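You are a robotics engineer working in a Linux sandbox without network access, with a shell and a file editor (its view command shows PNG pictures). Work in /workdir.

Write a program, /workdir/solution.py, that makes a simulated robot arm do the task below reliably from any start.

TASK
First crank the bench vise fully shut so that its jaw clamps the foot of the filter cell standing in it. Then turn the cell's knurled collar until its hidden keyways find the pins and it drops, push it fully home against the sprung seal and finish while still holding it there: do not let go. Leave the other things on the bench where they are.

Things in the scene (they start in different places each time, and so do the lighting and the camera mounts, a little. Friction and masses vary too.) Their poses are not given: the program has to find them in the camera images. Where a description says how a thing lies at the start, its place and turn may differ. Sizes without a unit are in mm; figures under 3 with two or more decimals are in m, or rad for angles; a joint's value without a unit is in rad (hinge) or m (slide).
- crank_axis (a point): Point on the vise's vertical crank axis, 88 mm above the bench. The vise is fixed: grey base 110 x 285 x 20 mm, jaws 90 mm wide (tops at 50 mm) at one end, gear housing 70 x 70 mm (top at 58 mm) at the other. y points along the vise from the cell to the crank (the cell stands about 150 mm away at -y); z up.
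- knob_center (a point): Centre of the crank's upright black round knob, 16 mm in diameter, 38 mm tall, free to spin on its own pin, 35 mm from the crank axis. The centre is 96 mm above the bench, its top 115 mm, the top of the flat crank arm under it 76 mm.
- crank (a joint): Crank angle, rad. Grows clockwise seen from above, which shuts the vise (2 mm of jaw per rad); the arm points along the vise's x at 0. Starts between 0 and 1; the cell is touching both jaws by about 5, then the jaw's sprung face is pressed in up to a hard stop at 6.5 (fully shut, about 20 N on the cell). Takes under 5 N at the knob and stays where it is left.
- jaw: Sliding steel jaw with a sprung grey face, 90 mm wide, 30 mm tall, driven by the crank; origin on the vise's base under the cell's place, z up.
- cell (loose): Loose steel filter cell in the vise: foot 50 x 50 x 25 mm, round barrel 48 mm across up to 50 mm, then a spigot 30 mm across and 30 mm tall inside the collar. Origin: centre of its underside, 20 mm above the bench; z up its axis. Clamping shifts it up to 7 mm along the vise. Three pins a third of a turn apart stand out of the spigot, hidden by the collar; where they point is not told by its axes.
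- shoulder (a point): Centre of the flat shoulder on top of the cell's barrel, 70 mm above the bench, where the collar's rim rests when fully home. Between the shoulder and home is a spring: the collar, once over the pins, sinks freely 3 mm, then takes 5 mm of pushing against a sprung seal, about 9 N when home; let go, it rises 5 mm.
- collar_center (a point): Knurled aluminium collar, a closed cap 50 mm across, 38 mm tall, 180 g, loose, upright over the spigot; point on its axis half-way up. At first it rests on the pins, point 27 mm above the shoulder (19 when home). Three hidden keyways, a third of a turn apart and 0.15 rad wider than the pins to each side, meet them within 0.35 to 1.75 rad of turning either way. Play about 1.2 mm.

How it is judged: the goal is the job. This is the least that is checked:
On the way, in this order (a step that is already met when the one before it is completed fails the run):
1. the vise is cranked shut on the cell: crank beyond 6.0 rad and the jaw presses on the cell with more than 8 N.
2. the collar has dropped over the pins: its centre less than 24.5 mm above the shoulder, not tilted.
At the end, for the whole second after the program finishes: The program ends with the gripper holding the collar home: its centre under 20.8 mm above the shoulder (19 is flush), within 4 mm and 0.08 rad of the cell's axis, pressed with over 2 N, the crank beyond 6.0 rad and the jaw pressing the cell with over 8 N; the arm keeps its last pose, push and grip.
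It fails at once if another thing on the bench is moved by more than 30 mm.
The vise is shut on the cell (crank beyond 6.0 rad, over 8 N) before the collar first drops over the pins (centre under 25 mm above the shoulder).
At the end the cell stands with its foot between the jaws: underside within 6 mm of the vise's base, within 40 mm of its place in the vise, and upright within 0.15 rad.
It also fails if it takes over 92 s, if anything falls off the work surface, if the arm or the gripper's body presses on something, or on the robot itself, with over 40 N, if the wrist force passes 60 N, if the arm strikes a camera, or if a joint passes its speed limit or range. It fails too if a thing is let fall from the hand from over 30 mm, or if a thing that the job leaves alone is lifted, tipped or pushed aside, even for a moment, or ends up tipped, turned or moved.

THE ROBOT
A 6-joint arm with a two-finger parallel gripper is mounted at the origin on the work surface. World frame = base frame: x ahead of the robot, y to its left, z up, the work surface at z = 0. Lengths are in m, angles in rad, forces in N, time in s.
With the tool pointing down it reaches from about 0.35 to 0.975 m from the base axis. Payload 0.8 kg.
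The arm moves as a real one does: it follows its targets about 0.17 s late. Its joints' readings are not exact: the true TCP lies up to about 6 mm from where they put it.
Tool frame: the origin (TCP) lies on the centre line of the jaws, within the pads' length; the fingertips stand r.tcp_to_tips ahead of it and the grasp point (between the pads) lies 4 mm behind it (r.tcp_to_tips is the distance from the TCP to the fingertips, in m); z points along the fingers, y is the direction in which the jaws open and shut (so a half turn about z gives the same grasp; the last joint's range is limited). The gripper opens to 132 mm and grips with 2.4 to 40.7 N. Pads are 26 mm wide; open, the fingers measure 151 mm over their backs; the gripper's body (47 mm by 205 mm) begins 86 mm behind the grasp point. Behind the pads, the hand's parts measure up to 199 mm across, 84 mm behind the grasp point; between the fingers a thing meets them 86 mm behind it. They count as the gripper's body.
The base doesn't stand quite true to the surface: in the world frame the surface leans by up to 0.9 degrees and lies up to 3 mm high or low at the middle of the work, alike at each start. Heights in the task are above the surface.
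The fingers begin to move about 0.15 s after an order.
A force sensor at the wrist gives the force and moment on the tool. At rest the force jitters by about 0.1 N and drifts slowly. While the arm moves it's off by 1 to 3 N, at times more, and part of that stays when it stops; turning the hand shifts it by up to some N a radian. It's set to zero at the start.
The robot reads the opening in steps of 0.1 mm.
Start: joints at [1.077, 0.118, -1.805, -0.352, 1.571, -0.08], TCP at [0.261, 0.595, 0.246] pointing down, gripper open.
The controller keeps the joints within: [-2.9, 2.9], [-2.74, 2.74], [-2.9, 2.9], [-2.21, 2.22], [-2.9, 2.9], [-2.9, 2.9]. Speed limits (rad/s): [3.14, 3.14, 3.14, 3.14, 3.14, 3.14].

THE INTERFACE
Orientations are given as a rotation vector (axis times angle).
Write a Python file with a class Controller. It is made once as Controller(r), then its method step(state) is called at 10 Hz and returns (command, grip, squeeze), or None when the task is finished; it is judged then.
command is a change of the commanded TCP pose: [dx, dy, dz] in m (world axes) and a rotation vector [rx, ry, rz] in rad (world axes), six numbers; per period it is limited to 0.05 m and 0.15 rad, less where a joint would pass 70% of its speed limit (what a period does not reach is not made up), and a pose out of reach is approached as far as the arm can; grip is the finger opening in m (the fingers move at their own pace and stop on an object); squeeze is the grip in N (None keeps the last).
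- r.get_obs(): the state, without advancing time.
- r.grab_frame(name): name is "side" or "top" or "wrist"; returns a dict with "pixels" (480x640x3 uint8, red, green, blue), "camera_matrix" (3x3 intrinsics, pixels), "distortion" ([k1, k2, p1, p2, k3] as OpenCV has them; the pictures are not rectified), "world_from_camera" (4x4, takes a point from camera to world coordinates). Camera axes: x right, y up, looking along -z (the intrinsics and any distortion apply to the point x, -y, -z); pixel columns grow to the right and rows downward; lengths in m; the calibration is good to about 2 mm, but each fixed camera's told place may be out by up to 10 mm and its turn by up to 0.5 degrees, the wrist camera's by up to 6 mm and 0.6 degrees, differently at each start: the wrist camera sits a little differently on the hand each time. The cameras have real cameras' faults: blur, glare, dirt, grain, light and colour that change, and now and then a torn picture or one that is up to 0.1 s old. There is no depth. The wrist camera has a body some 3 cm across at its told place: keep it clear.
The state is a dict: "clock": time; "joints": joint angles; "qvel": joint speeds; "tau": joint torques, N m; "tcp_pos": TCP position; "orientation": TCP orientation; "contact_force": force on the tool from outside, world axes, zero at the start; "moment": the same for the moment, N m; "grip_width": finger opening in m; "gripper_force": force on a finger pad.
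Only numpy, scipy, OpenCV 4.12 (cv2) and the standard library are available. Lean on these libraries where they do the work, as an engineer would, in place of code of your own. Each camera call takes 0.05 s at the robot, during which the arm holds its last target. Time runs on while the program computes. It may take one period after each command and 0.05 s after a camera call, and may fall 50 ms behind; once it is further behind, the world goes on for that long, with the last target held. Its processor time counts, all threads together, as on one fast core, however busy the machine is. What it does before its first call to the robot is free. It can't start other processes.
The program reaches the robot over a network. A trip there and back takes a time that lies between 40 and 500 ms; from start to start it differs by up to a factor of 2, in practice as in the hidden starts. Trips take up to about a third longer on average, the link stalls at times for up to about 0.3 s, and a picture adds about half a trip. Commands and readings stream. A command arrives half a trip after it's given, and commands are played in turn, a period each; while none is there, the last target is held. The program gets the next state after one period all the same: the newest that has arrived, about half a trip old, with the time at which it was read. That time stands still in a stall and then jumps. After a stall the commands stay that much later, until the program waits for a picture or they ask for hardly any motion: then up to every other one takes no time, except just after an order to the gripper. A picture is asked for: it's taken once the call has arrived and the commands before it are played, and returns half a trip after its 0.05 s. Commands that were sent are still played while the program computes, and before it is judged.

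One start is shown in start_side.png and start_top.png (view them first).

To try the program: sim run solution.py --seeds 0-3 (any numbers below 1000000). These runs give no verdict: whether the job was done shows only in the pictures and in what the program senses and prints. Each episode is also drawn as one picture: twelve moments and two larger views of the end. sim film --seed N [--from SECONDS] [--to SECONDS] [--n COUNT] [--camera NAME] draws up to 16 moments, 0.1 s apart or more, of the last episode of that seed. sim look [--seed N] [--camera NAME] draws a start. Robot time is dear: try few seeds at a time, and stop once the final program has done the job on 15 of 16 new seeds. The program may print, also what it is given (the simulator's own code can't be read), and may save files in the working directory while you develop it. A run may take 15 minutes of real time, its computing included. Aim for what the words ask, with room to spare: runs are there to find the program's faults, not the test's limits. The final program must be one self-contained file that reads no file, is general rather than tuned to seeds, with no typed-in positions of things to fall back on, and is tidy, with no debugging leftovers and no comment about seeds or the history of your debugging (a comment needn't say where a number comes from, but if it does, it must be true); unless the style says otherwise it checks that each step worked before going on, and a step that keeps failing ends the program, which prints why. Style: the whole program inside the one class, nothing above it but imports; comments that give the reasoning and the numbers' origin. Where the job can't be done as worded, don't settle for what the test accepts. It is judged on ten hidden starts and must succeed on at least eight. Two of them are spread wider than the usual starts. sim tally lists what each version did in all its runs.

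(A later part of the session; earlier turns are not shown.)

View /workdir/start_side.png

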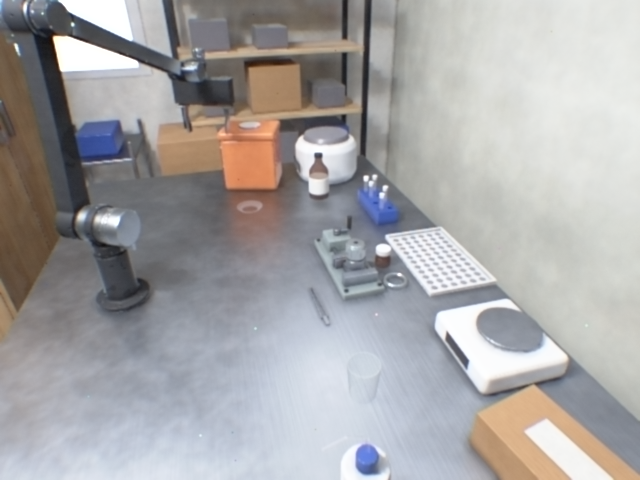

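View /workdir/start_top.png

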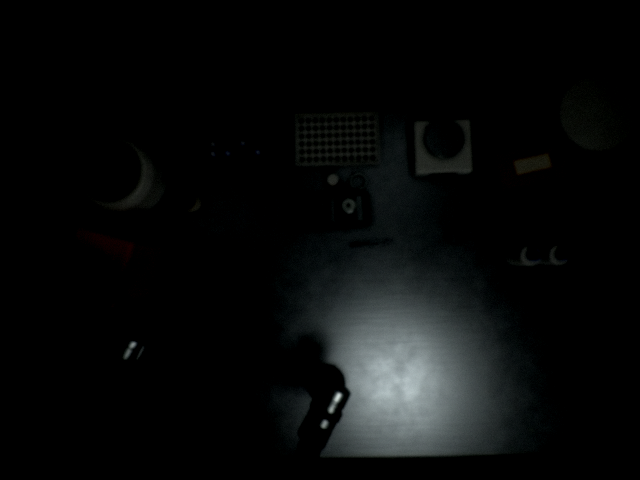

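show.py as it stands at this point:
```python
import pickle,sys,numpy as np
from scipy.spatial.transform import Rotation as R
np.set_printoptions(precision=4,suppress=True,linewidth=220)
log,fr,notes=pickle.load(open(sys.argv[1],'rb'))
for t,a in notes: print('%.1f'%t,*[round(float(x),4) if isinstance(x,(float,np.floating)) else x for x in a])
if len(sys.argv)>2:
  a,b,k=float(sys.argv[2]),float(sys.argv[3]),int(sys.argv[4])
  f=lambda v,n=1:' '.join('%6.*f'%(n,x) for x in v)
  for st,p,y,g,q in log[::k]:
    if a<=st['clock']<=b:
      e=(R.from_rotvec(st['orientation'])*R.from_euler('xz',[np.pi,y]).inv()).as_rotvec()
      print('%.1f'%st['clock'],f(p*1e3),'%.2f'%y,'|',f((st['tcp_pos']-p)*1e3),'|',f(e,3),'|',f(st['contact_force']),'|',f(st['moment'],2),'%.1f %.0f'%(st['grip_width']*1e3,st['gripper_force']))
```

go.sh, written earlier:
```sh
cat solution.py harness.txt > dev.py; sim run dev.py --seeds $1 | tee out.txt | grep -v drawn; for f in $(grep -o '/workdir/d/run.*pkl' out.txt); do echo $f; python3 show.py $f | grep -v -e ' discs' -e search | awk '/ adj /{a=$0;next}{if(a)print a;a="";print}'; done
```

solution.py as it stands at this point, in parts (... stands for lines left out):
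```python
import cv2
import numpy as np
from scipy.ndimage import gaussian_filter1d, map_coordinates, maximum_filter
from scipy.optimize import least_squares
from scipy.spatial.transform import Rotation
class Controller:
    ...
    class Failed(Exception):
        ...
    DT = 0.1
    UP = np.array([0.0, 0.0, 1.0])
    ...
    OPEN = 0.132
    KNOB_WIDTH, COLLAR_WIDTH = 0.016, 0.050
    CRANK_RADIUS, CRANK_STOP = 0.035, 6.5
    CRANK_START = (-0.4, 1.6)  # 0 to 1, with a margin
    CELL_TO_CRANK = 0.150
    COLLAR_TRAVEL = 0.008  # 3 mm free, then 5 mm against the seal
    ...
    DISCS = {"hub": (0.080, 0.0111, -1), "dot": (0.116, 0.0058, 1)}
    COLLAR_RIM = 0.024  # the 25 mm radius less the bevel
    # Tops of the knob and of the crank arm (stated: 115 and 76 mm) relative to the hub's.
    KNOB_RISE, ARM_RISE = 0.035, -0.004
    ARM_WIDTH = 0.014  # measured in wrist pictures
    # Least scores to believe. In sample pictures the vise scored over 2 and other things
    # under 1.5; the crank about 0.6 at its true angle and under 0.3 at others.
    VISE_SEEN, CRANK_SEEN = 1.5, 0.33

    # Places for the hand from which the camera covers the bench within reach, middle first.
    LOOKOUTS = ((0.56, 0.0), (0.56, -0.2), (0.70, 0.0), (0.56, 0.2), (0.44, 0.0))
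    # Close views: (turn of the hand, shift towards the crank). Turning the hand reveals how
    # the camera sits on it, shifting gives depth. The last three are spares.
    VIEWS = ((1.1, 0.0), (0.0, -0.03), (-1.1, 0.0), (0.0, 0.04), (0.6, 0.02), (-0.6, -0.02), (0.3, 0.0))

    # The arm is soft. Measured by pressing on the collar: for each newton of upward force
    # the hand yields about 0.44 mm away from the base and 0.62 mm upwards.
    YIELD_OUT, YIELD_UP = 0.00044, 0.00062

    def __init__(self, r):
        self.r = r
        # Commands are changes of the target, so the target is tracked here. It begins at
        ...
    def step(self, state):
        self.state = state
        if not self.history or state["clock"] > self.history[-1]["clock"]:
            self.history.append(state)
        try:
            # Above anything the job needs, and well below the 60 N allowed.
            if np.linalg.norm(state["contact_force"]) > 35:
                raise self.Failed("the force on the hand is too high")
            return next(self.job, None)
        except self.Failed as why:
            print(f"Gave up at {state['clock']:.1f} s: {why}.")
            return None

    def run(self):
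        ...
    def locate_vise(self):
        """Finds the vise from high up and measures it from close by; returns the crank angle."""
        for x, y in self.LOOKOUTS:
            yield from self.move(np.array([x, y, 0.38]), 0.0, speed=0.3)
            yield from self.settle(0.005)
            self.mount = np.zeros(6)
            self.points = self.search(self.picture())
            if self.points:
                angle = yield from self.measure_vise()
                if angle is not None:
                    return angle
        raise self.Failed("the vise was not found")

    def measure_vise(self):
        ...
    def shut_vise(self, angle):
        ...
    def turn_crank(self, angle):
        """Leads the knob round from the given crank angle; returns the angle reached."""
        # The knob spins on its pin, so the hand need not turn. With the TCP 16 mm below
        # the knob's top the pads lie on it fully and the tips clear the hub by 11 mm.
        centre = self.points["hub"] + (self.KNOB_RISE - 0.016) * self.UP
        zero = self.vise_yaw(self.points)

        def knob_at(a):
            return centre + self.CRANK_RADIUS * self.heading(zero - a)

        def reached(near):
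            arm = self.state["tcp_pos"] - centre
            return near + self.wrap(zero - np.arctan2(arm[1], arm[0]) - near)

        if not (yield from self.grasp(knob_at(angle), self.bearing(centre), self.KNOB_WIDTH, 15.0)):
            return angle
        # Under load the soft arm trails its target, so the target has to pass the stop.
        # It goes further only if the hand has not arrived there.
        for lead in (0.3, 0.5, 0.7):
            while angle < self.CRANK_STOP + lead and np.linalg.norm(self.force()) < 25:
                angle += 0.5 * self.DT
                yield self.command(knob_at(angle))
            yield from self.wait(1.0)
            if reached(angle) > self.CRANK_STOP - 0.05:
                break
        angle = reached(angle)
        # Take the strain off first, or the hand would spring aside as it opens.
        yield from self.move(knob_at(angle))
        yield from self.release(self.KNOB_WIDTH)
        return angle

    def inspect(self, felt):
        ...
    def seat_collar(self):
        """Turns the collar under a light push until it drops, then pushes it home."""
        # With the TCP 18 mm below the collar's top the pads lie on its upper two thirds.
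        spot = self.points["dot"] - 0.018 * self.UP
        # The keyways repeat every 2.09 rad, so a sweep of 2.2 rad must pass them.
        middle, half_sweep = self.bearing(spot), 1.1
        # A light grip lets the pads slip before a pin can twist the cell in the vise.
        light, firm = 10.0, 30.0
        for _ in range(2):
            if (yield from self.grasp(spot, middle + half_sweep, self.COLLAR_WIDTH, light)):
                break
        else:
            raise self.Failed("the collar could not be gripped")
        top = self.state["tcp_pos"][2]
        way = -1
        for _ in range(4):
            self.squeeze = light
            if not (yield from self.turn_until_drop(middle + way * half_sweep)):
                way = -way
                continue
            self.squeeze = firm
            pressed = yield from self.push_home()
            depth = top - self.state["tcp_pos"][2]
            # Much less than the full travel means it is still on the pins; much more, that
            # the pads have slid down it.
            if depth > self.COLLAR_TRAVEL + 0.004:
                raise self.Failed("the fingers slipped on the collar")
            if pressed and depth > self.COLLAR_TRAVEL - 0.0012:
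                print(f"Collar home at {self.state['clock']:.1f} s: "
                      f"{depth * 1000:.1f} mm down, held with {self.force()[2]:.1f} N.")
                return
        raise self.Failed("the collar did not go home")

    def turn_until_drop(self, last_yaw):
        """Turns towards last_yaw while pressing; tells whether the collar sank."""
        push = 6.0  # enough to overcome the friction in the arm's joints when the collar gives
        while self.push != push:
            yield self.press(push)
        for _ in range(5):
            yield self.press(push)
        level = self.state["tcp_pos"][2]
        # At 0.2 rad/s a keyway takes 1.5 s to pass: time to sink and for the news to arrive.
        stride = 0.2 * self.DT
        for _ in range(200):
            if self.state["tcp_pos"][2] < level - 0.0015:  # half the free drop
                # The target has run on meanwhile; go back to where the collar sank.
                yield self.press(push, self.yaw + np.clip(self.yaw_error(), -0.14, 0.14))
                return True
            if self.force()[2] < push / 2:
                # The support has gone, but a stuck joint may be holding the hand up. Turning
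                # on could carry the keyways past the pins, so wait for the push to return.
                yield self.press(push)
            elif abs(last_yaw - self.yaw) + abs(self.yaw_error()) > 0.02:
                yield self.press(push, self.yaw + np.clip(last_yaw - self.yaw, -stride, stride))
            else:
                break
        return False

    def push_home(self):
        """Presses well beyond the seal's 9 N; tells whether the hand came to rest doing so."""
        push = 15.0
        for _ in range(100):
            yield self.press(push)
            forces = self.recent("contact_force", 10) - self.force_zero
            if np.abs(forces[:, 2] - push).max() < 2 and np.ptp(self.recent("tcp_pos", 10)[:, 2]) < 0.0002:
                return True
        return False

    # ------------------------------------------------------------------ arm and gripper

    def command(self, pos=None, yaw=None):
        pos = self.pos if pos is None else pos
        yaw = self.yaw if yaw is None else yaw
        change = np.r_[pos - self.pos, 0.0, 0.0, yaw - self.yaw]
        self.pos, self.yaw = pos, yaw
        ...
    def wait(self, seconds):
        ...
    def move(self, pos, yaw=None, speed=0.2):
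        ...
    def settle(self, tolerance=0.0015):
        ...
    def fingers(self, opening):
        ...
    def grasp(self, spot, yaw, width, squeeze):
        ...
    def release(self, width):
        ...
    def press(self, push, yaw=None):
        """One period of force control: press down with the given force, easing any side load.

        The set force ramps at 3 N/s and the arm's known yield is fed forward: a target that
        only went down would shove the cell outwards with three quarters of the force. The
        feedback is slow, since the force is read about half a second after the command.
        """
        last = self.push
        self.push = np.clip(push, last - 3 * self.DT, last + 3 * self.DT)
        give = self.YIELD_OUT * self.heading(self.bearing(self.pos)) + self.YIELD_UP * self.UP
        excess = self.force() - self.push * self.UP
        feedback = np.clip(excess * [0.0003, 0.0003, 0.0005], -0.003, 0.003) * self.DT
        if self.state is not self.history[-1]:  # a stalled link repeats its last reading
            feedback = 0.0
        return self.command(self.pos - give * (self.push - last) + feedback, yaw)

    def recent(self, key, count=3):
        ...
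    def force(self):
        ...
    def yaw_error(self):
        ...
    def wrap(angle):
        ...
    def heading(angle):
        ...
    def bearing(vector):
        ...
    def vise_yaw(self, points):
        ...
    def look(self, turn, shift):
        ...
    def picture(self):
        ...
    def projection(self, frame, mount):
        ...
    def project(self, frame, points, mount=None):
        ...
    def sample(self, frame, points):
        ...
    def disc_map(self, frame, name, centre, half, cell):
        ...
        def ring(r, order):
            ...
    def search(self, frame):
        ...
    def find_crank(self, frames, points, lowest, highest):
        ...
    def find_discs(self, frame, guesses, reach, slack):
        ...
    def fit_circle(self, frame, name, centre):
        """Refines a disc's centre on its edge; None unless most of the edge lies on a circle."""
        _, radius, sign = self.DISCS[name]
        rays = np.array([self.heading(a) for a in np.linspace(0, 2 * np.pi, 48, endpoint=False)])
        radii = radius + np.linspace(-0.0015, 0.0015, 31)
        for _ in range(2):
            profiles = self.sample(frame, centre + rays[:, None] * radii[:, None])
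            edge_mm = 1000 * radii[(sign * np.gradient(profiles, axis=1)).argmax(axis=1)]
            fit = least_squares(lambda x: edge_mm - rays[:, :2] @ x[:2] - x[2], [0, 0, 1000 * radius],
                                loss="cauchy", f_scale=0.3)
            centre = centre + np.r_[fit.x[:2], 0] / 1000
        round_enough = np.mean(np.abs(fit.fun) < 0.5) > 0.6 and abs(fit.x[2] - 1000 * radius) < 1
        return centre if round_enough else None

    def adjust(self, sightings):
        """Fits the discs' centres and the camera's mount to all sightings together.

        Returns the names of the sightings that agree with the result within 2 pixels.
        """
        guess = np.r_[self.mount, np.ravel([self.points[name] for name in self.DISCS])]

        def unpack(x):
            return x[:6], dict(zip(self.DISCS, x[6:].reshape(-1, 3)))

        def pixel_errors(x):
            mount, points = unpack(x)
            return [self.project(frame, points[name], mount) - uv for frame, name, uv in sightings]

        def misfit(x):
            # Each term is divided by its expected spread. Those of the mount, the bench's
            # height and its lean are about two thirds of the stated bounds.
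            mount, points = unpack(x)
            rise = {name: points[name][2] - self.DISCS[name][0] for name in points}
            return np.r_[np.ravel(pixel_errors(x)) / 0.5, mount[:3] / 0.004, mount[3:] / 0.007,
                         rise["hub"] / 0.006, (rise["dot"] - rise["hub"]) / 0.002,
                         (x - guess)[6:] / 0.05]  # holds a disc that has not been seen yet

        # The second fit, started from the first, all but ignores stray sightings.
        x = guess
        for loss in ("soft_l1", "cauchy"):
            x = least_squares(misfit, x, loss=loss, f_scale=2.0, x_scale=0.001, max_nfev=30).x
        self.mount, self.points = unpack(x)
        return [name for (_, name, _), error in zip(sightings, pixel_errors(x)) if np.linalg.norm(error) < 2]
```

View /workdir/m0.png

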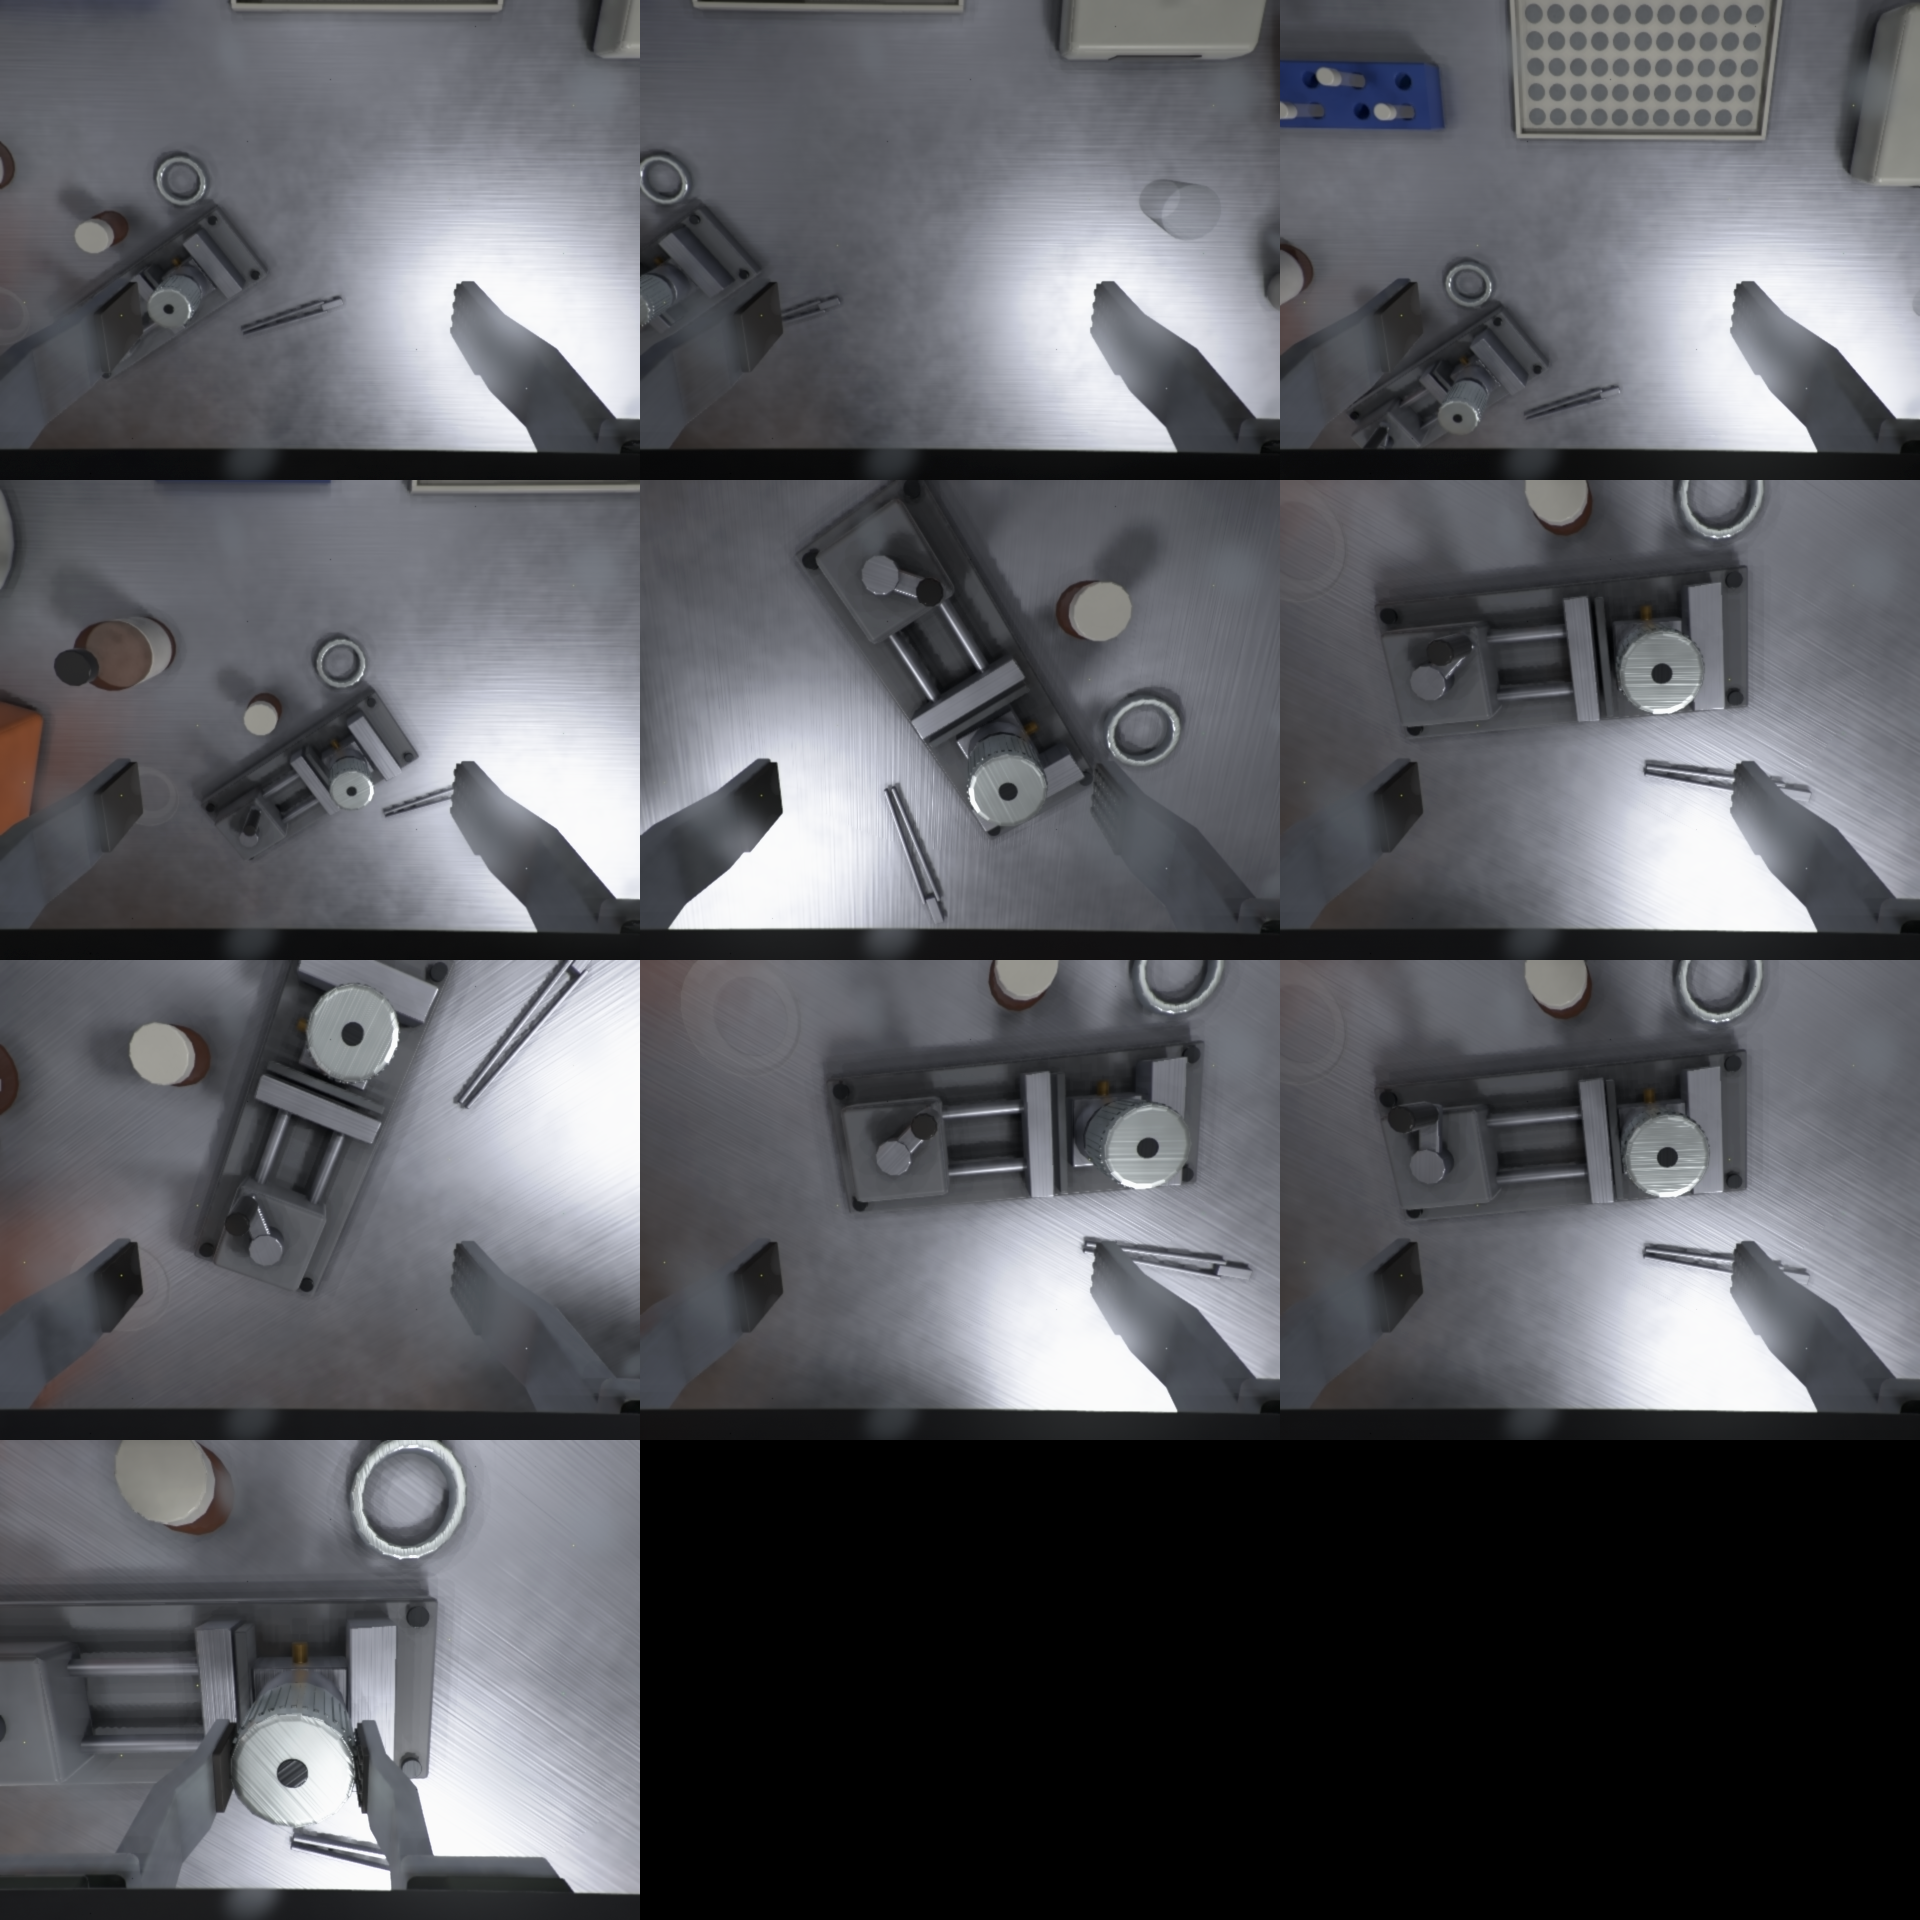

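```bash
cd /workdir; python3 - <<'E'
s=open('solution.py').read()
def rep(a,b):
    global s
    assert s.count(a)==1,a
    s=s.replace(a,b)
def between(a,b,new):
    global s
    i=s.index(a);j=s.index(b,i);s=s[:i]+new+s[j:]
between("    # Places for the hand","    # Close views",'''    # Places for the hand (reach, bearing) from which the camera covers the bench in front of
    # the robot, middle first. The views overlap widely, since the fingers hide part of each.
    LOOKOUTS = ((0.52, 0.1), (0.52, 0.55), (0.52, -0.4), (0.70, -0.3), (0.70, 0.1), (0.70, 0.5))
''')
rep('''        for x, y in self.LOOKOUTS:
            yield from self.move(np.array([x, y, 0.38]), 0.0, speed=0.3)
''','''        for reach, bearing in self.LOOKOUTS:
            yield from self.move(reach * self.heading(bearing) + 0.42 * self.UP, bearing, speed=0.3)
''')
rep('''            # Above anything the job needs, and well below the 60 N allowed.
            if np.linalg.norm(state["contact_force"]) > 35:''','''            # Above anything the job needs, and below the 60 N allowed.
            if np.linalg.norm(state["contact_force"]) > 45:''')
between("        # Under load the soft arm trails","        yield from self.release(self.KNOB","""        # Under load the soft arm trails its target, so the target has to pass the stop. It does
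        # so by stages, until the hand has arrived there or meets twice the crank's 5 N.
        for lead in (0.1, 0.25, 0.4, 0.55, 0.7):
            while angle < self.CRANK_STOP + lead and np.linalg.norm(self.force()) < 25:
                angle += 0.5 * self.DT  # 0.5 rad/s
                yield self.command(knob_at(angle))
            yield from self.wait(1.0)
            resistance = self.force() @ self.heading(zero - reached(angle) + np.pi / 2)
            if reached(angle) > self.CRANK_STOP - 0.02 or resistance > 10:
                break
        angle = reached(angle)
        # Take the strain off first, or the hand would spring aside as it opens.
        yield from self.move(knob_at(angle))
        yield from self.wait(0.5)
""")
between("        # A light grip lets","    # ------------------------------------------------------------------ arm and",'''        for _ in range(2):
            if (yield from self.grasp(spot, middle + half_sweep, self.COLLAR_WIDTH, self.TURN_GRIP)):
                break
        else:
            raise self.Failed("the collar could not be gripped")
        top = self.state["tcp_pos"][2]
        way = -1
        for _ in range(4):
            if not (yield from self.turn_until_drop(middle + way * half_sweep)):
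                way = -way
                continue
            pressed = yield from self.push_home()
            depth = top - self.state["tcp_pos"][2]
            # Short of the full travel it is caught on the pins; well beyond, the pads have slid.
            if depth > self.COLLAR_TRAVEL + 0.004:
                raise self.Failed("the fingers slipped on the collar")
            if pressed and depth > self.COLLAR_TRAVEL - 0.001:
                print(f"Collar home at {self.state['clock']:.1f} s: "
                      f"{depth * 1000:.1f} mm down, held with {self.force()[2]:.1f} N.")
                return
        raise self.Failed("the collar did not go home")

    def turn_until_drop(self, last_yaw):
        """Turns towards last_yaw while pressing; tells whether the keyways found the pins."""
        push = 6.0  # enough to overcome the friction in the arm's joints when the collar gives
        while self.push != push:
            yield self.press(push)
        for _ in range(5):
            yield self.press(push)
        self.squeeze = self.TURN_GRIP
        level = self.state["tcp_pos"][2]
        way = np.sign(last_yaw - self.yaw)
        for _ in range(200):
            yaw = self.yaw + self.yaw_error()
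            if self.state["tcp_pos"][2] < level - 0.0015:  # half the free drop
                # It starts to sink at the very edge of the keyways, where it can wedge.
                middle = yaw + 0.12 * way
                break
            if self.state["moment"][2] * way < -0.25:
                # Turning takes under 0.1 N m, so the pins have met the keyways' far walls.
                middle = yaw - 0.15 * way
                break
            if (last_yaw - yaw) * way < 0.02:
                return False
            # If the support has gone, a stuck joint may be holding the hand up. Turning on
            # could carry the keyways past the pins, so wait for the push to return.
            yield self.press(push, last_yaw if self.force()[2] > push / 2 else self.yaw)
        else:
            return False
        while self.yaw != middle:
            yield self.press(push, middle)
        return True

    def push_home(self):
        """Presses well beyond the seal's 9 N; tells whether the hand came to rest doing so."""
        push = 15.0
        self.squeeze = self.PUSH_GRIP
        for _ in range(100):
            # Give way to any twist beyond the sensor's offset, so that no pin drags on a wall.
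            twist = self.state["moment"][2]
            yield self.press(push, self.yaw + 0.2 * (twist - np.clip(twist, -0.05, 0.05)) * self.DT)
            forces = self.recent("contact_force", 10) - self.force_zero
            if np.abs(forces[:, 2] - push).max() < 2 and np.ptp(self.recent("tcp_pos", 10)[:, 2]) < 0.0002:
                return True
        return False

''')
rep('''    # The arm is soft.''','''    # Grips on the collar. The light one lets the pads slip at about 0.5 N m if a pin blocks the
    # turn; the firm one carries the push home by friction.
    TURN_GRIP, PUSH_GRIP = 10.0, 30.0

    # The arm is soft.''')
rep('''        feedback is slow, since the force is read about half a second after the command.
''','''        feedback is slow, since the force is read about half a second after the command.
        The hand turns towards yaw at 0.2 rad/s, at which a keyway takes 1.5 s to pass a pin.
''')
rep('''        return self.command(self.pos - give''','''        if yaw is not None:
            yaw = np.clip(yaw, self.yaw - 0.2 * self.DT, self.yaw + 0.2 * self.DT)
        return self.command(self.pos - give''')
open('solution.py','w').write(s)
h=open('harness.txt').read()
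h=h.replace("s.note('home',b,s.force())","s.note('home',b,s.force(),s.state['moment'])")
open('harness.txt','w').write(h)
E
bash go.sh 5,8,9,11
```

```text
seed 5: ran (50.24 s, 0.17 s of it while the program computed)
  peaks (forces smoothed over 0.04 s; joint_speed as a share of its limit): {'wrist_N': 18.32, 'joint_speed': 0.44}
  printed:
    Vise shut at 33.2 s: crank at 6.50 rad.
    Collar home at 48.7 s: 7.9 mm down, held with 14.5 N.
    /workdir/d/run_1799215978686.pkl
seed 8: ran (52.6 s, 0.24 s of it while the program computed)
  peaks (forces smoothed over 0.04 s; joint_speed as a share of its limit): {'wrist_N': 18.97, 'joint_speed': 0.45}
  printed:
    Vise shut at 33.9 s: crank at 6.47 rad.
    Collar home at 51.1 s: 7.9 mm down, held with 14.9 N.
    /workdir/d/run_1799215981395.pkl
seed 9: ran (61.73 s, 0.16 s of it while the program computed)
  peaks (forces smoothed over 0.04 s; joint_speed as a share of its limit): {'wrist_N': 17.23, 'joint_speed': 0.45}
  printed:
    Vise shut at 34.0 s: crank at 6.52 rad.
    Collar home at 60.2 s: 7.1 mm down, held with 16.7 N.
    /workdir/d/run_1799215990431.pkl
seed 11: ran (48.72 s, 0.19 s of it while the program computed)
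  peaks (forces smoothed over 0.04 s; joint_speed as a share of its limit): {'wrist_N': 17.05, 'joint_speed': 0.45}
  printed:
    Vise shut at 32.6 s: crank at 6.52 rad.
    Collar home at 47.2 s: 7.1 mm down, held with 16.1 N.
    /workdir/d/run_1799215978798.pkl
4 run
/workdir/d/run_1799215978686.pkl
11.8 adj 8 8 [ 0.     -0.0037  0.0008 -0.0033  0.0016  0.0065] [0.4904 0.2024 0.076  0.4806 0.0528 0.1131]
11.8 angle 0.05 0.6966
15.2 grasp True 0.0157 [0.0002 0.0008 0.0005] [-0.0778  0.3108 -0.2697]
31.8 crank 0.05 6.4882
33.2 angle 6.4982 0.7008
37.5 grasp True 0.0501 [0.0004 0.0002 0.0005] [ 0.1179  0.0184 -0.1817]
43.9 drop True -0.5447
48.7 home True [-2.0016 -0.0283 14.4555] [0.0784 0.5953 0.0326]
/workdir/d/run_1799215981395.pkl
13.7 adj 8 8 [ 0.003   0.0014  0.0017 -0.0007  0.0022  0.0079] [0.3472 0.2772 0.0771 0.4319 0.1546 0.1157]
13.7 angle 0.85 0.6353
17.2 grasp True 0.0157 [-0.      0.0008  0.0005] [ 0.4241  0.6556 -0.5705]
32.3 crank 0.85 6.4802
33.9 angle 6.4702 0.5978
38.1 grasp True 0.0498 [0.0004 0.0002 0.0005] [ 0.0599  0.133  -0.1607]
46.8 drop True -0.9688
51.1 home True [-2.4341 -0.8769 14.9312] [-0.3236  0.4773  0.0022]
/workdir/d/run_1799215990431.pkl
11.3 adj 8 8 [-0.0011  0.0001  0.0004 -0.0045  0.0018  0.0032] [ 0.4826 -0.0328  0.0792  0.4741 -0.1803  0.1168]
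11.3 angle 0.75 0.5786
14.8 grasp True 0.0157 [0.0004 0.0003 0.0005] [-0.1258  0.1831  0.1085]
32.6 crank 0.75 6.54
34.0 angle 6.52 0.5854
38.0 grasp True 0.0495 [ 0.0003 -0.      0.0005] [ 0.2777 -0.0695 -0.1605]
47.4 drop True -1.1015
50.5 home True [-4.1075  1.3371 15.7339] [0.3683 0.7806 0.0329]
56.8 drop True -0.1241
60.2 home True [-4.1439  3.3362 16.6756] [0.8163 0.843  0.0165]
/workdir/d/run_1799215978798.pkl
11.4 adj 8 8 [-0.0002  0.0039  0.0027  0.0013  0.0053  0.0051] [ 0.4953  0.0316  0.0762  0.4406 -0.1094  0.114 ]
11.4 angle 0.17 0.7223
14.9 grasp True 0.0157 [0.0004 0.0004 0.0005] [-0.0373  0.3166  0.3223]
31.2 crank 0.17 6.517
32.6 angle 6.517 0.7501
36.5 grasp True 0.0493 [0.0004 0.0002 0.0005] [-0.0291 -0.1635 -0.1246]
44.1 drop True -0.7695
47.2 home True [-2.9617  1.1554 16.0931] [ 0.225   0.7535 -0.0043]
```

```bash
cd /workdir; python3 show.py d/run_1799215990431.pkl 44.5 62 2 | grep '|'; echo;  python3 show.py d/run_1799215978686.pkl 41.5 62 2 | grep '|'; sim film --seed 9 --from 37 --to 60 --n 12 --camera wrist
```

```text
44.6  470.1 -184.8   98.4 -0.09 |    3.1   -1.1    0.5 | -0.001 -0.005  0.076 |   -1.0   -0.9    5.7 |   0.01   0.07   0.04 49.5 10
44.8  470.1 -184.9   98.4 -0.13 |    3.1   -0.9    0.5 | -0.001 -0.005  0.076 |   -1.0   -1.2    5.5 |  -0.01   0.06   0.04 49.5 10
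45.0  470.0 -184.9   98.4 -0.17 |    3.1   -0.7    0.4 | -0.000 -0.005  0.077 |   -1.6   -1.0    5.7 |   0.04   0.14   0.03 49.5 10
45.2  469.9 -184.9   98.4 -0.21 |    3.0   -0.5    0.2 |  0.001 -0.004  0.075 |   -2.4   -1.0    6.1 |   0.08   0.22   0.02 49.5 10
45.4  469.9 -184.9   98.4 -0.25 |    3.0   -0.2   -0.0 |  0.002 -0.005  0.074 |   -1.0   -1.1    4.8 |  -0.06  -0.06   0.02 49.5 10
45.6  470.1 -185.1   97.9 -0.25 |    2.1    0.5    0.1 |  0.004 -0.004  0.029 |    3.2   -3.5    0.0 |  -0.51  -0.91   0.01 49.5 10
45.8  470.3 -185.2   97.3 -0.25 |    1.0    1.1    0.3 |  0.005 -0.002  0.004 |    3.5   -3.4   -0.7 |  -0.52  -0.94   0.02 49.5 10
46.0  470.6 -185.4   96.7 -0.25 |    0.7    1.3    0.9 |  0.005 -0.002  0.004 |    3.6   -3.5   -0.7 |  -0.52  -0.95   0.02 49.5 10
46.2  470.8 -185.6   96.1 -0.25 |    0.5    1.4    1.5 |  0.005 -0.002  0.004 |    3.3   -3.2   -0.5 |  -0.49  -0.87   0.01 49.5 10
46.5  471.0 -185.7   95.5 -0.25 |    0.3    1.5    2.1 |  0.004 -0.003  0.003 |    2.9   -2.7   -0.6 |  -0.37  -0.82   0.02 49.5 10
46.6  471.2 -185.8   94.9 -0.27 |    0.1    1.3    2.3 |  0.002 -0.002  0.018 |    2.2   -2.0    0.5 |  -0.25  -0.65   0.03 49.5 10
46.8  471.2 -185.8   94.7 -0.31 |    0.5    1.1    2.0 | -0.001 -0.001  0.055 |    0.2   -1.2    2.9 |  -0.10  -0.27  -0.03 49.5 10
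47.0  471.3 -185.9   94.4 -0.35 |    0.5    0.9    1.3 | -0.001 -0.000  0.073 |    0.5   -1.6    2.3 |  -0.14  -0.34  -0.02 49.5 10
47.2  471.4 -185.9   94.1 -0.38 |    0.4    0.8    1.0 |  0.000  0.000  0.059 |    0.9   -1.8    3.1 |  -0.13  -0.32   0.03 49.5 10
47.4  471.2 -185.9   93.4 -0.38 |    0.6    0.6    1.3 | -0.000  0.000  0.025 |    0.4   -1.8    3.3 |  -0.10  -0.28   0.03 49.5 10
47.6  471.0 -185.8   92.8 -0.38 |    0.8    0.5    1.7 | -0.001  0.001  0.006 |   -0.4   -1.2    3.9 |  -0.08  -0.17   0.04 49.2 30
47.9  470.7 -185.7   92.1 -0.38 |    1.1    0.4    2.0 | -0.001  0.001  0.003 |   -1.1   -0.9    4.2 |  -0.01  -0.01   0.04 49.2 30
48.0  470.4 -185.6   91.4 -0.38 |    1.5    0.3    2.2 | -0.002 -0.000  0.002 |   -1.4   -0.6    4.9 |   0.02   0.07   0.03 49.2 30
48.2  470.1 -185.5   90.7 -0.38 |    1.8    0.2    2.6 | -0.001 -0.002  0.002 |   -1.7   -0.6    5.8 |   0.06   0.12   0.04 49.2 30
48.4  469.7 -185.4   90.1 -0.38 |    2.2    0.0    3.1 | -0.002 -0.002  0.002 |   -2.7   -0.4    7.4 |   0.15   0.35   0.05 49.2 30
48.6  469.3 -185.3   89.6 -0.38 |    2.7   -0.1    3.5 | -0.003 -0.003  0.002 |   -3.4    0.1    8.8 |   0.22   0.50   0.03 49.2 30
48.9  468.9 -185.1   89.2 -0.38 |    3.1   -0.3    3.9 | -0.004 -0.004  0.002 |   -3.8    0.2    9.7 |   0.25   0.61   0.02 49.2 30
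49.0  468.4 -185.0   88.8 -0.38 |    3.6   -0.4    4.3 | -0.005 -0.005  0.002 |   -4.1    0.3   10.7 |   0.29   0.68   0.02 49.2 30
49.2  468.0 -184.8   88.4 -0.38 |    4.1   -0.6    4.7 | -0.006 -0.006  0.002 |   -4.4    0.4   11.3 |   0.33   0.72   0.03 49.2 30
49.4  467.5 -184.6   88.0 -0.38 |    4.6   -0.7    5.1 | -0.007 -0.007  0.002 |   -4.5    0.6   12.1 |   0.37   0.77   0.02 49.2 30
49.6  467.0 -184.5   87.6 -0.38 |    5.1   -0.9    5.4 | -0.007 -0.008  0.002 |   -4.8    0.6   12.8 |   0.39   0.81   0.02 49.2 30
49.8  466.5 -184.3   87.2 -0.38 |    5.6   -1.1    5.8 | -0.008 -0.009  0.002 |   -4.6    0.4   13.4 |   0.37   0.80   0.02 49.2 30
50.0  466.0 -184.1   86.9 -0.38 |    6.1   -1.3    6.1 | -0.009 -0.010  0.003 |   -4.5    0.5   13.9 |   0.37   0.78   0.01 49.2 30
50.2  465.5 -184.0   86.5 -0.38 |    6.6   -1.4    6.5 | -0.009 -0.012  0.002 |   -4.7    0.6   14.5 |   0.37   0.79   0.02 49.2 30
50.4  465.3 -183.9   86.5 -0.38 |    6.9   -1.5    6.4 | -0.010 -0.013  0.002 |   -4.4    0.5   15.1 |   0.36   0.76   0.02 49.2 30
50.6  465.3 -183.9   87.0 -0.38 |    6.9   -1.5    5.9 | -0.010 -0.014  0.002 |   -4.6    0.7   15.7 |   0.37   0.80   0.04 49.2 30
50.8  465.3 -183.9   87.5 -0.38 |    6.9   -1.5    5.3 | -0.010 -0.014  0.002 |   -4.1    0.5   15.2 |   0.32   0.69   0.04 49.2 30
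51.0  465.4 -184.0   88.1 -0.38 |    6.8   -1.5    4.8 | -0.010 -0.014  0.003 |   -3.1   -0.1   13.9 |   0.23   0.53   0.04 49.2 30
51.2  465.5 -184.1   88.5 -0.38 |    6.6   -1.3    4.5 | -0.009 -0.014  0.003 |   -1.5   -0.8   12.0 |   0.05   0.18   0.04 49.2 30
51.4  465.7 -184.2   88.8 -0.38 |    6.3   -1.2    4.2 | -0.009 -0.014  0.002 |   -0.8   -1.1   11.1 |  -0.01   0.04   0.04 49.2 30
51.6  466.0 -184.3   89.1 -0.38 |    6.1   -1.1    3.9 | -0.009 -0.014  0.002 |   -0.5   -1.4   10.6 |  -0.05  -0.02   0.05 49.2 30
51.9  466.2 -184.5   89.5 -0.38 |    5.8   -0.9    3.6 | -0.009 -0.014  0.002 |   -0.3   -1.4   10.4 |  -0.05  -0.04   0.04 49.2 30
52.0  466.5 -184.6   89.9 -0.38 |    5.6   -0.8    3.2 | -0.009 -0.015  0.002 |   -0.3   -1.4   10.4 |  -0.06  -0.05   0.05 49.2 30
52.2  466.8 -184.7   90.3 -0.38 |    5.3   -0.7    2.7 | -0.009 -0.015  0.002 |   -0.1   -1.4   10.1 |  -0.08  -0.09   0.05 49.2 30
52.4  467.0 -184.9   90.8 -0.38 |    5.0   -0.5    2.3 | -0.009 -0.015  0.002 |    0.1   -1.6    9.7 |  -0.10  -0.14   0.04 49.2 30
52.6  467.3 -185.0   91.3 -0.38 |    4.7   -0.3    1.8 | -0.009 -0.015  0.002 |    0.3   -1.8    9.2 |  -0.12  -0.19   0.04 49.2 30
52.8  467.6 -185.2   91.8 -0.38 |    4.4   -0.2    1.3 | -0.009 -0.015  0.002 |    0.8   -1.8    8.9 |  -0.17  -0.27   0.03 49.2 30
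53.0  468.0 -185.4   92.3 -0.38 |    4.0    0.0    0.8 | -0.008 -0.014  0.002 |    1.4   -2.4    8.3 |  -0.23  -0.43   0.05 49.2 30
53.2  468.4 -185.6   92.8 -0.38 |    3.6    0.2    0.3 | -0.008 -0.013  0.002 |    1.7   -2.3    7.3 |  -0.27  -0.48   0.03 49.2 30
53.4  468.8 -185.8   93.3 -0.38 |    3.2    0.4   -0.1 | -0.007 -0.012  0.002 |    1.8   -2.4    6.6 |  -0.29  -0.52   0.04 49.2 30
53.6  468.9 -185.9   93.3 -0.38 |    3.0    0.6   -0.1 | -0.006 -0.011  0.002 |    2.1   -2.6    5.8 |  -0.32  -0.59   0.04 49.2 30
53.9  469.1 -186.0   93.3 -0.38 |    2.8    0.7   -0.1 | -0.005 -0.010  0.002 |    2.6   -2.7    5.3 |  -0.34  -0.69   0.02 49.2 30
54.0  469.3 -186.1   93.3 -0.40 |    2.6    0.8   -0.0 | -0.005 -0.009  0.022 |    2.8   -2.9    5.0 |  -0.37  -0.71   0.04 49.2 30
54.2  469.5 -186.3   93.2 -0.44 |    2.4    1.0    0.1 | -0.004 -0.008  0.062 |    2.8   -2.8    5.0 |  -0.36  -0.76   0.03 49.5 10
54.4  469.7 -186.4   93.1 -0.48 |    2.1    1.2    0.2 | -0.002 -0.007  0.076 |    3.2   -2.8    4.8 |  -0.39  -0.89   0.06 49.5 10
54.6  469.9 -186.5   93.0 -0.52 |    1.9    1.3    0.4 |  0.000 -0.006  0.077 |    3.3   -2.2    4.7 |  -0.33  -0.88   0.07 49.5 10
54.8  470.2 -186.6   92.9 -0.56 |    1.6    1.5    0.5 |  0.002 -0.006  0.079 |    3.4   -2.6    4.8 |  -0.32  -0.92   0.06 49.5 10
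55.0  470.4 -186.7   92.8 -0.60 |    1.4    1.6    0.7 |  0.003 -0.006  0.075 |    3.2   -2.5    4.5 |  -0.29  -0.92   0.06 49.5 10
55.2  470.7 -186.8   92.6 -0.64 |    1.2    1.7    0.9 |  0.004 -0.005  0.074 |    3.6   -1.8    4.3 |  -0.25  -0.91   0.05 49.5 10
55.4  470.9 -186.9   92.5 -0.68 |    1.0    1.9    1.0 |  0.004 -0.005  0.078 |    3.5   -2.0    4.1 |  -0.20  -0.96   0.11 49.5 10
55.6  471.2 -187.0   92.3 -0.72 |    0.9    2.3    1.2 |  0.005 -0.005  0.081 |    3.9   -2.1    3.1 |  -0.21  -1.08   0.20 49.5 10
55.8  471.5 -187.1   92.1 -0.68 |    0.7    2.5    1.5 |  0.006 -0.005  0.008 |    3.9   -2.4    3.7 |  -0.16  -1.03   0.36 49.5 10
56.0  471.6 -187.1   92.1 -0.64 |    0.2    2.9    1.4 |  0.008 -0.002 -0.055 |    2.8   -1.2    5.1 |  -0.05  -0.89   0.39 49.6 10
56.2  471.8 -187.1   92.0 -0.60 |   -0.0    2.9    1.4 |  0.008 -0.001 -0.074 |    2.3   -0.5    5.5 |   0.03  -0.81   0.17 49.6 10
56.4  472.0 -187.1   92.0 -0.56 |   -0.3    2.8    1.1 |  0.009  0.001 -0.080 |    3.1   -0.8    4.7 |   0.01  -0.80   0.02 49.6 10
56.6  472.2 -187.1   91.9 -0.52 |   -0.6    2.7    0.8 |  0.009  0.001 -0.093 |    2.2   -0.9    5.3 |   0.03  -0.75  -0.01 49.6 10
56.8  472.3 -187.0   91.8 -0.50 |   -0.7    2.4    0.9 |  0.008  0.002 -0.070 |    2.0   -0.3    5.8 |   0.08  -0.62  -0.01 49.6 10
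57.0  472.2 -186.9   91.4 -0.50 |   -0.7    2.2    1.2 |  0.008  0.002 -0.034 |    1.6   -0.3    7.0 |   0.15  -0.48  -0.01 49.3 30
57.2  472.0 -186.7   91.1 -0.50 |   -0.5    2.0    1.5 |  0.008  0.002 -0.021 |    0.8    0.1    7.6 |   0.22  -0.35  -0.01 49.3 30
57.4  471.8 -186.6   90.8 -0.50 |   -0.2    1.8    1.7 |  0.008  0.002 -0.019 |    0.2    0.3    8.5 |   0.29  -0.20  -0.01 49.3 30
57.6  471.6 -186.4   90.4 -0.50 |    0.0    1.7    2.1 |  0.008  0.002 -0.019 |   -0.2    0.5    8.5 |   0.31  -0.13  -0.01 49.3 30
57.9  471.3 -186.3   90.1 -0.50 |    0.3    1.5    2.4 |  0.007  0.002 -0.019 |   -0.7    0.7    8.8 |   0.37  -0.03   0.00 49.3 30
58.0  471.1 -186.1   89.7 -0.50 |    0.6    1.3    2.8 |  0.007  0.002 -0.019 |   -1.3    1.0    9.3 |   0.43   0.06  -0.01 49.3 30
58.2  470.7 -185.9   89.2 -0.50 |    0.9    1.1    3.2 |  0.007  0.001 -0.019 |   -1.6    1.2    9.4 |   0.48   0.16  -0.01 49.3 30
58.4  470.4 -185.7   88.8 -0.50 |    1.3    0.9    3.7 |  0.007  0.001 -0.019 |   -2.0    1.4    9.8 |   0.52   0.27   0.01 49.3 30
58.6  470.0 -185.4   88.3 -0.50 |    1.7    0.6    4.1 |  0.007  0.001 -0.019 |   -2.7    1.7   10.2 |   0.59   0.38  -0.01 49.3 30
58.8  469.7 -185.2   87.8 -0.50 |    2.1    0.4    4.6 |  0.006  0.000 -0.019 |   -3.1    2.1   10.5 |   0.65   0.50   0.01 49.3 30
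59.0  469.2 -184.9   87.3 -0.50 |    2.5    0.1    5.1 |  0.006 -0.001 -0.019 |   -3.5    2.2   11.6 |   0.68   0.55   0.01 49.3 30
59.2  468.8 -184.6   86.8 -0.50 |    3.0   -0.2    5.5 |  0.005 -0.002 -0.019 |   -3.6    2.3   12.3 |   0.69   0.61   0.01 49.3 30
59.4  468.4 -184.4   86.4 -0.50 |    3.4   -0.5    5.9 |  0.005 -0.003 -0.019 |   -4.0    2.3   13.1 |   0.74   0.68   0.00 49.3 30
59.6  467.9 -184.1   86.0 -0.50 |    3.9   -0.8    6.3 |  0.004 -0.004 -0.019 |   -4.2    2.6   14.1 |   0.76   0.73   0.00 49.3 30
59.8  467.5 -183.8   85.8 -0.50 |    4.3   -1.0    6.5 |  0.003 -0.005 -0.019 |   -4.5    2.7   14.9 |   0.79   0.80   0.00 49.3 30
60.0  467.3 -183.6   85.9 -0.50 |    4.5   -1.3    6.3 |  0.003 -0.007 -0.019 |   -4.6    2.8   15.9 |   0.82   0.84  -0.00 49.3 30
60.2  467.2 -183.5   86.0 -0.50 |    4.6   -1.4    6.2 |  0.003 -0.007 -0.019 |   -4.7    2.6   16.3 |   0.82   0.84   0.02 49.3 30

41.7  477.0   49.0   93.9 0.86 |    3.6   -0.2    1.1 | -0.001 -0.006  0.067 |    0.1   -0.8    5.9 |  -0.05   0.02   0.01 50.1 10
41.9  477.1   49.0   93.9 0.82 |    3.2    0.1    0.7 |  0.001 -0.005  0.054 |    0.0   -0.5    5.2 |  -0.03   0.02  -0.04 50.1 10
42.1  477.2   48.9   93.7 0.78 |    2.3    0.3    0.6 |  0.002 -0.003  0.060 |    3.0   -0.8    2.7 |  -0.04  -0.64  -0.03 50.1 10
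42.3  477.5   48.9   93.2 0.78 |    1.6    0.9    1.3 |  0.004 -0.003  0.024 |    5.8   -0.4   -0.0 |  -0.06  -1.24  -0.01 50.1 10
42.5  477.9   48.9   92.6 0.78 |    1.1    1.0    1.8 |  0.005 -0.003  0.004 |    6.1   -0.6   -0.4 |  -0.05  -1.24   0.01 50.1 10
42.7  478.3   48.9   92.0 0.78 |    0.7    1.0    2.4 |  0.005 -0.003  0.002 |    6.1   -0.5   -0.4 |  -0.05  -1.21   0.00 50.1 10
42.9  478.6   48.9   91.4 0.78 |    0.4    1.0    2.9 |  0.005 -0.004  0.001 |    5.4   -0.6   -0.3 |  -0.05  -1.10  -0.01 50.1 10
43.1  478.9   48.9   90.8 0.78 |    0.1    0.9    3.2 |  0.004 -0.004 -0.005 |    4.9   -0.1   -0.1 |  -0.04  -0.97  -0.02 50.1 10
43.3  479.2   48.9   90.4 0.74 |    0.2    0.8    2.5 |  0.004 -0.003  0.035 |    3.4   -0.6    2.3 |  -0.03  -0.70  -0.09 50.1 10
43.5  479.4   49.0   90.1 0.70 |    0.3    0.6    1.7 |  0.003 -0.002  0.063 |    3.7    0.1    2.8 |   0.01  -0.75  -0.07 50.1 10
43.7  479.6   49.0   89.8 0.66 |   -0.1    0.5    1.0 |  0.002 -0.000  0.069 |    4.2   -0.2    2.9 |   0.05  -0.68   0.00 50.1 10
43.9  479.7   49.0   89.4 0.66 |   -0.3    0.5    0.7 |  0.001  0.001  0.041 |    2.8    0.3    4.0 |   0.05  -0.50   0.02 50.1 10
44.1  479.6   49.0   88.9 0.66 |   -0.2    0.5    0.9 | -0.000  0.001  0.011 |    1.9   -0.3    4.5 |   0.02  -0.39   0.03 49.6 30
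44.3  479.4   49.0   88.3 0.66 |    0.1    0.5    1.1 | -0.001  0.001  0.004 |    1.5   -0.2    4.8 |   0.03  -0.28   0.03 49.6 30
44.5  479.2   49.0   87.6 0.66 |    0.3    0.5    1.3 | -0.001  0.001  0.002 |    0.7   -0.1    5.0 |   0.01  -0.15   0.03 49.6 30
44.7  479.0   49.0   87.0 0.66 |    0.6    0.5    1.6 | -0.001  0.001  0.002 |    0.0   -0.3    5.6 |   0.01   0.00   0.03 49.6 30
44.9  478.7   49.0   86.3 0.66 |    0.9    0.5    1.9 | -0.002  0.001  0.002 |   -0.8   -0.3    6.1 |  -0.01   0.16   0.04 49.6 30
45.1  478.3   48.9   85.6 0.66 |    1.3    0.5    2.3 | -0.002  0.001  0.002 |   -1.4   -0.2    6.2 |  -0.01   0.30   0.03 49.6 30
45.3  478.0   48.9   85.0 0.66 |    1.7    0.6    2.7 | -0.002 -0.000  0.002 |   -2.5   -0.5    8.2 |   0.00   0.55   0.02 49.6 30
45.5  477.5   48.9   84.6 0.66 |    2.2    0.6    3.1 | -0.002 -0.002  0.002 |   -3.9   -0.6   10.4 |  -0.01   0.87   0.03 49.6 30
45.7  477.0   48.8   84.2 0.66 |    2.7    0.6    3.5 | -0.002 -0.003  0.002 |   -4.6   -0.9   11.6 |   0.01   1.03   0.03 49.6 30
45.9  476.4   48.8   83.9 0.66 |    3.3    0.7    3.8 | -0.002 -0.004  0.002 |   -5.3   -0.6   12.8 |   0.03   1.12   0.05 49.6 30
46.1  475.8   48.8   83.6 0.66 |    3.9    0.7    4.1 | -0.002 -0.005  0.002 |   -5.6   -0.7   13.7 |   0.02   1.21   0.04 49.6 30
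46.3  475.2   48.7   83.4 0.66 |    4.5    0.8    4.3 | -0.001 -0.006  0.002 |   -6.0   -0.9   14.6 |   0.04   1.28   0.03 49.6 30
46.5  474.6   48.7   83.2 0.66 |    5.1    0.8    4.5 | -0.001 -0.007  0.002 |   -6.2   -1.0   15.7 |   0.04   1.34   0.03 49.6 30
46.7  474.0   48.6   83.0 0.66 |    5.8    0.9    4.6 | -0.001 -0.008  0.002 |   -6.6   -0.9   16.8 |   0.05   1.40   0.05 49.6 30
46.9  473.5   48.6   83.0 0.66 |    6.2    0.9    4.6 | -0.001 -0.009  0.002 |   -4.9   -0.7   15.7 |   0.06   1.12   0.04 49.6 30
47.1  473.3   48.6   83.0 0.66 |    6.4    0.9    4.7 | -0.000 -0.011  0.002 |   -2.7   -0.6   13.7 |   0.06   0.66   0.04 49.6 30
47.3  473.2   48.6   82.8 0.66 |    6.4    0.9    5.0 |  0.000 -0.012  0.001 |   -1.1   -0.5   12.1 |   0.07   0.32   0.03 49.6 30
47.5  473.2   48.6   82.5 0.66 |    6.5    0.9    5.3 |  0.000 -0.012  0.001 |   -0.6   -0.4   12.1 |   0.07   0.27   0.03 49.6 30
47.7  473.2   48.6   82.3 0.66 |    6.5    0.9    5.5 |  0.000 -0.012  0.001 |   -1.0   -0.4   12.4 |   0.07   0.33   0.03 49.6 30
47.9  473.1   48.6   82.1 0.66 |    6.6    0.9    5.7 |  0.000 -0.013  0.001 |   -1.2   -0.6   12.8 |   0.08   0.39   0.03 49.6 30
48.1  473.0   48.6   81.9 0.66 |    6.7    0.9    5.8 |  0.000 -0.013  0.001 |   -1.7   -0.4   13.3 |   0.08   0.47   0.02 49.6 30
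48.3  472.9   48.6   81.8 0.66 |    6.8    0.9    5.9 |  0.000 -0.014  0.001 |   -1.8   -0.4   13.5 |   0.07   0.51   0.03 49.6 30
48.5  472.8   48.6   81.7 0.66 |    6.9    0.9    6.0 |  0.000 -0.014  0.001 |   -2.1   -0.6   13.8 |   0.08   0.56   0.02 49.6 30
48.7  472.7   48.6   81.7 0.66 |    7.0    0.9    6.0 |  0.000 -0.014  0.001 |   -2.1   -0.5   14.1 |   0.08   0.60   0.03 49.6 30
picture: /workdir/pics/part_0_9.png
```

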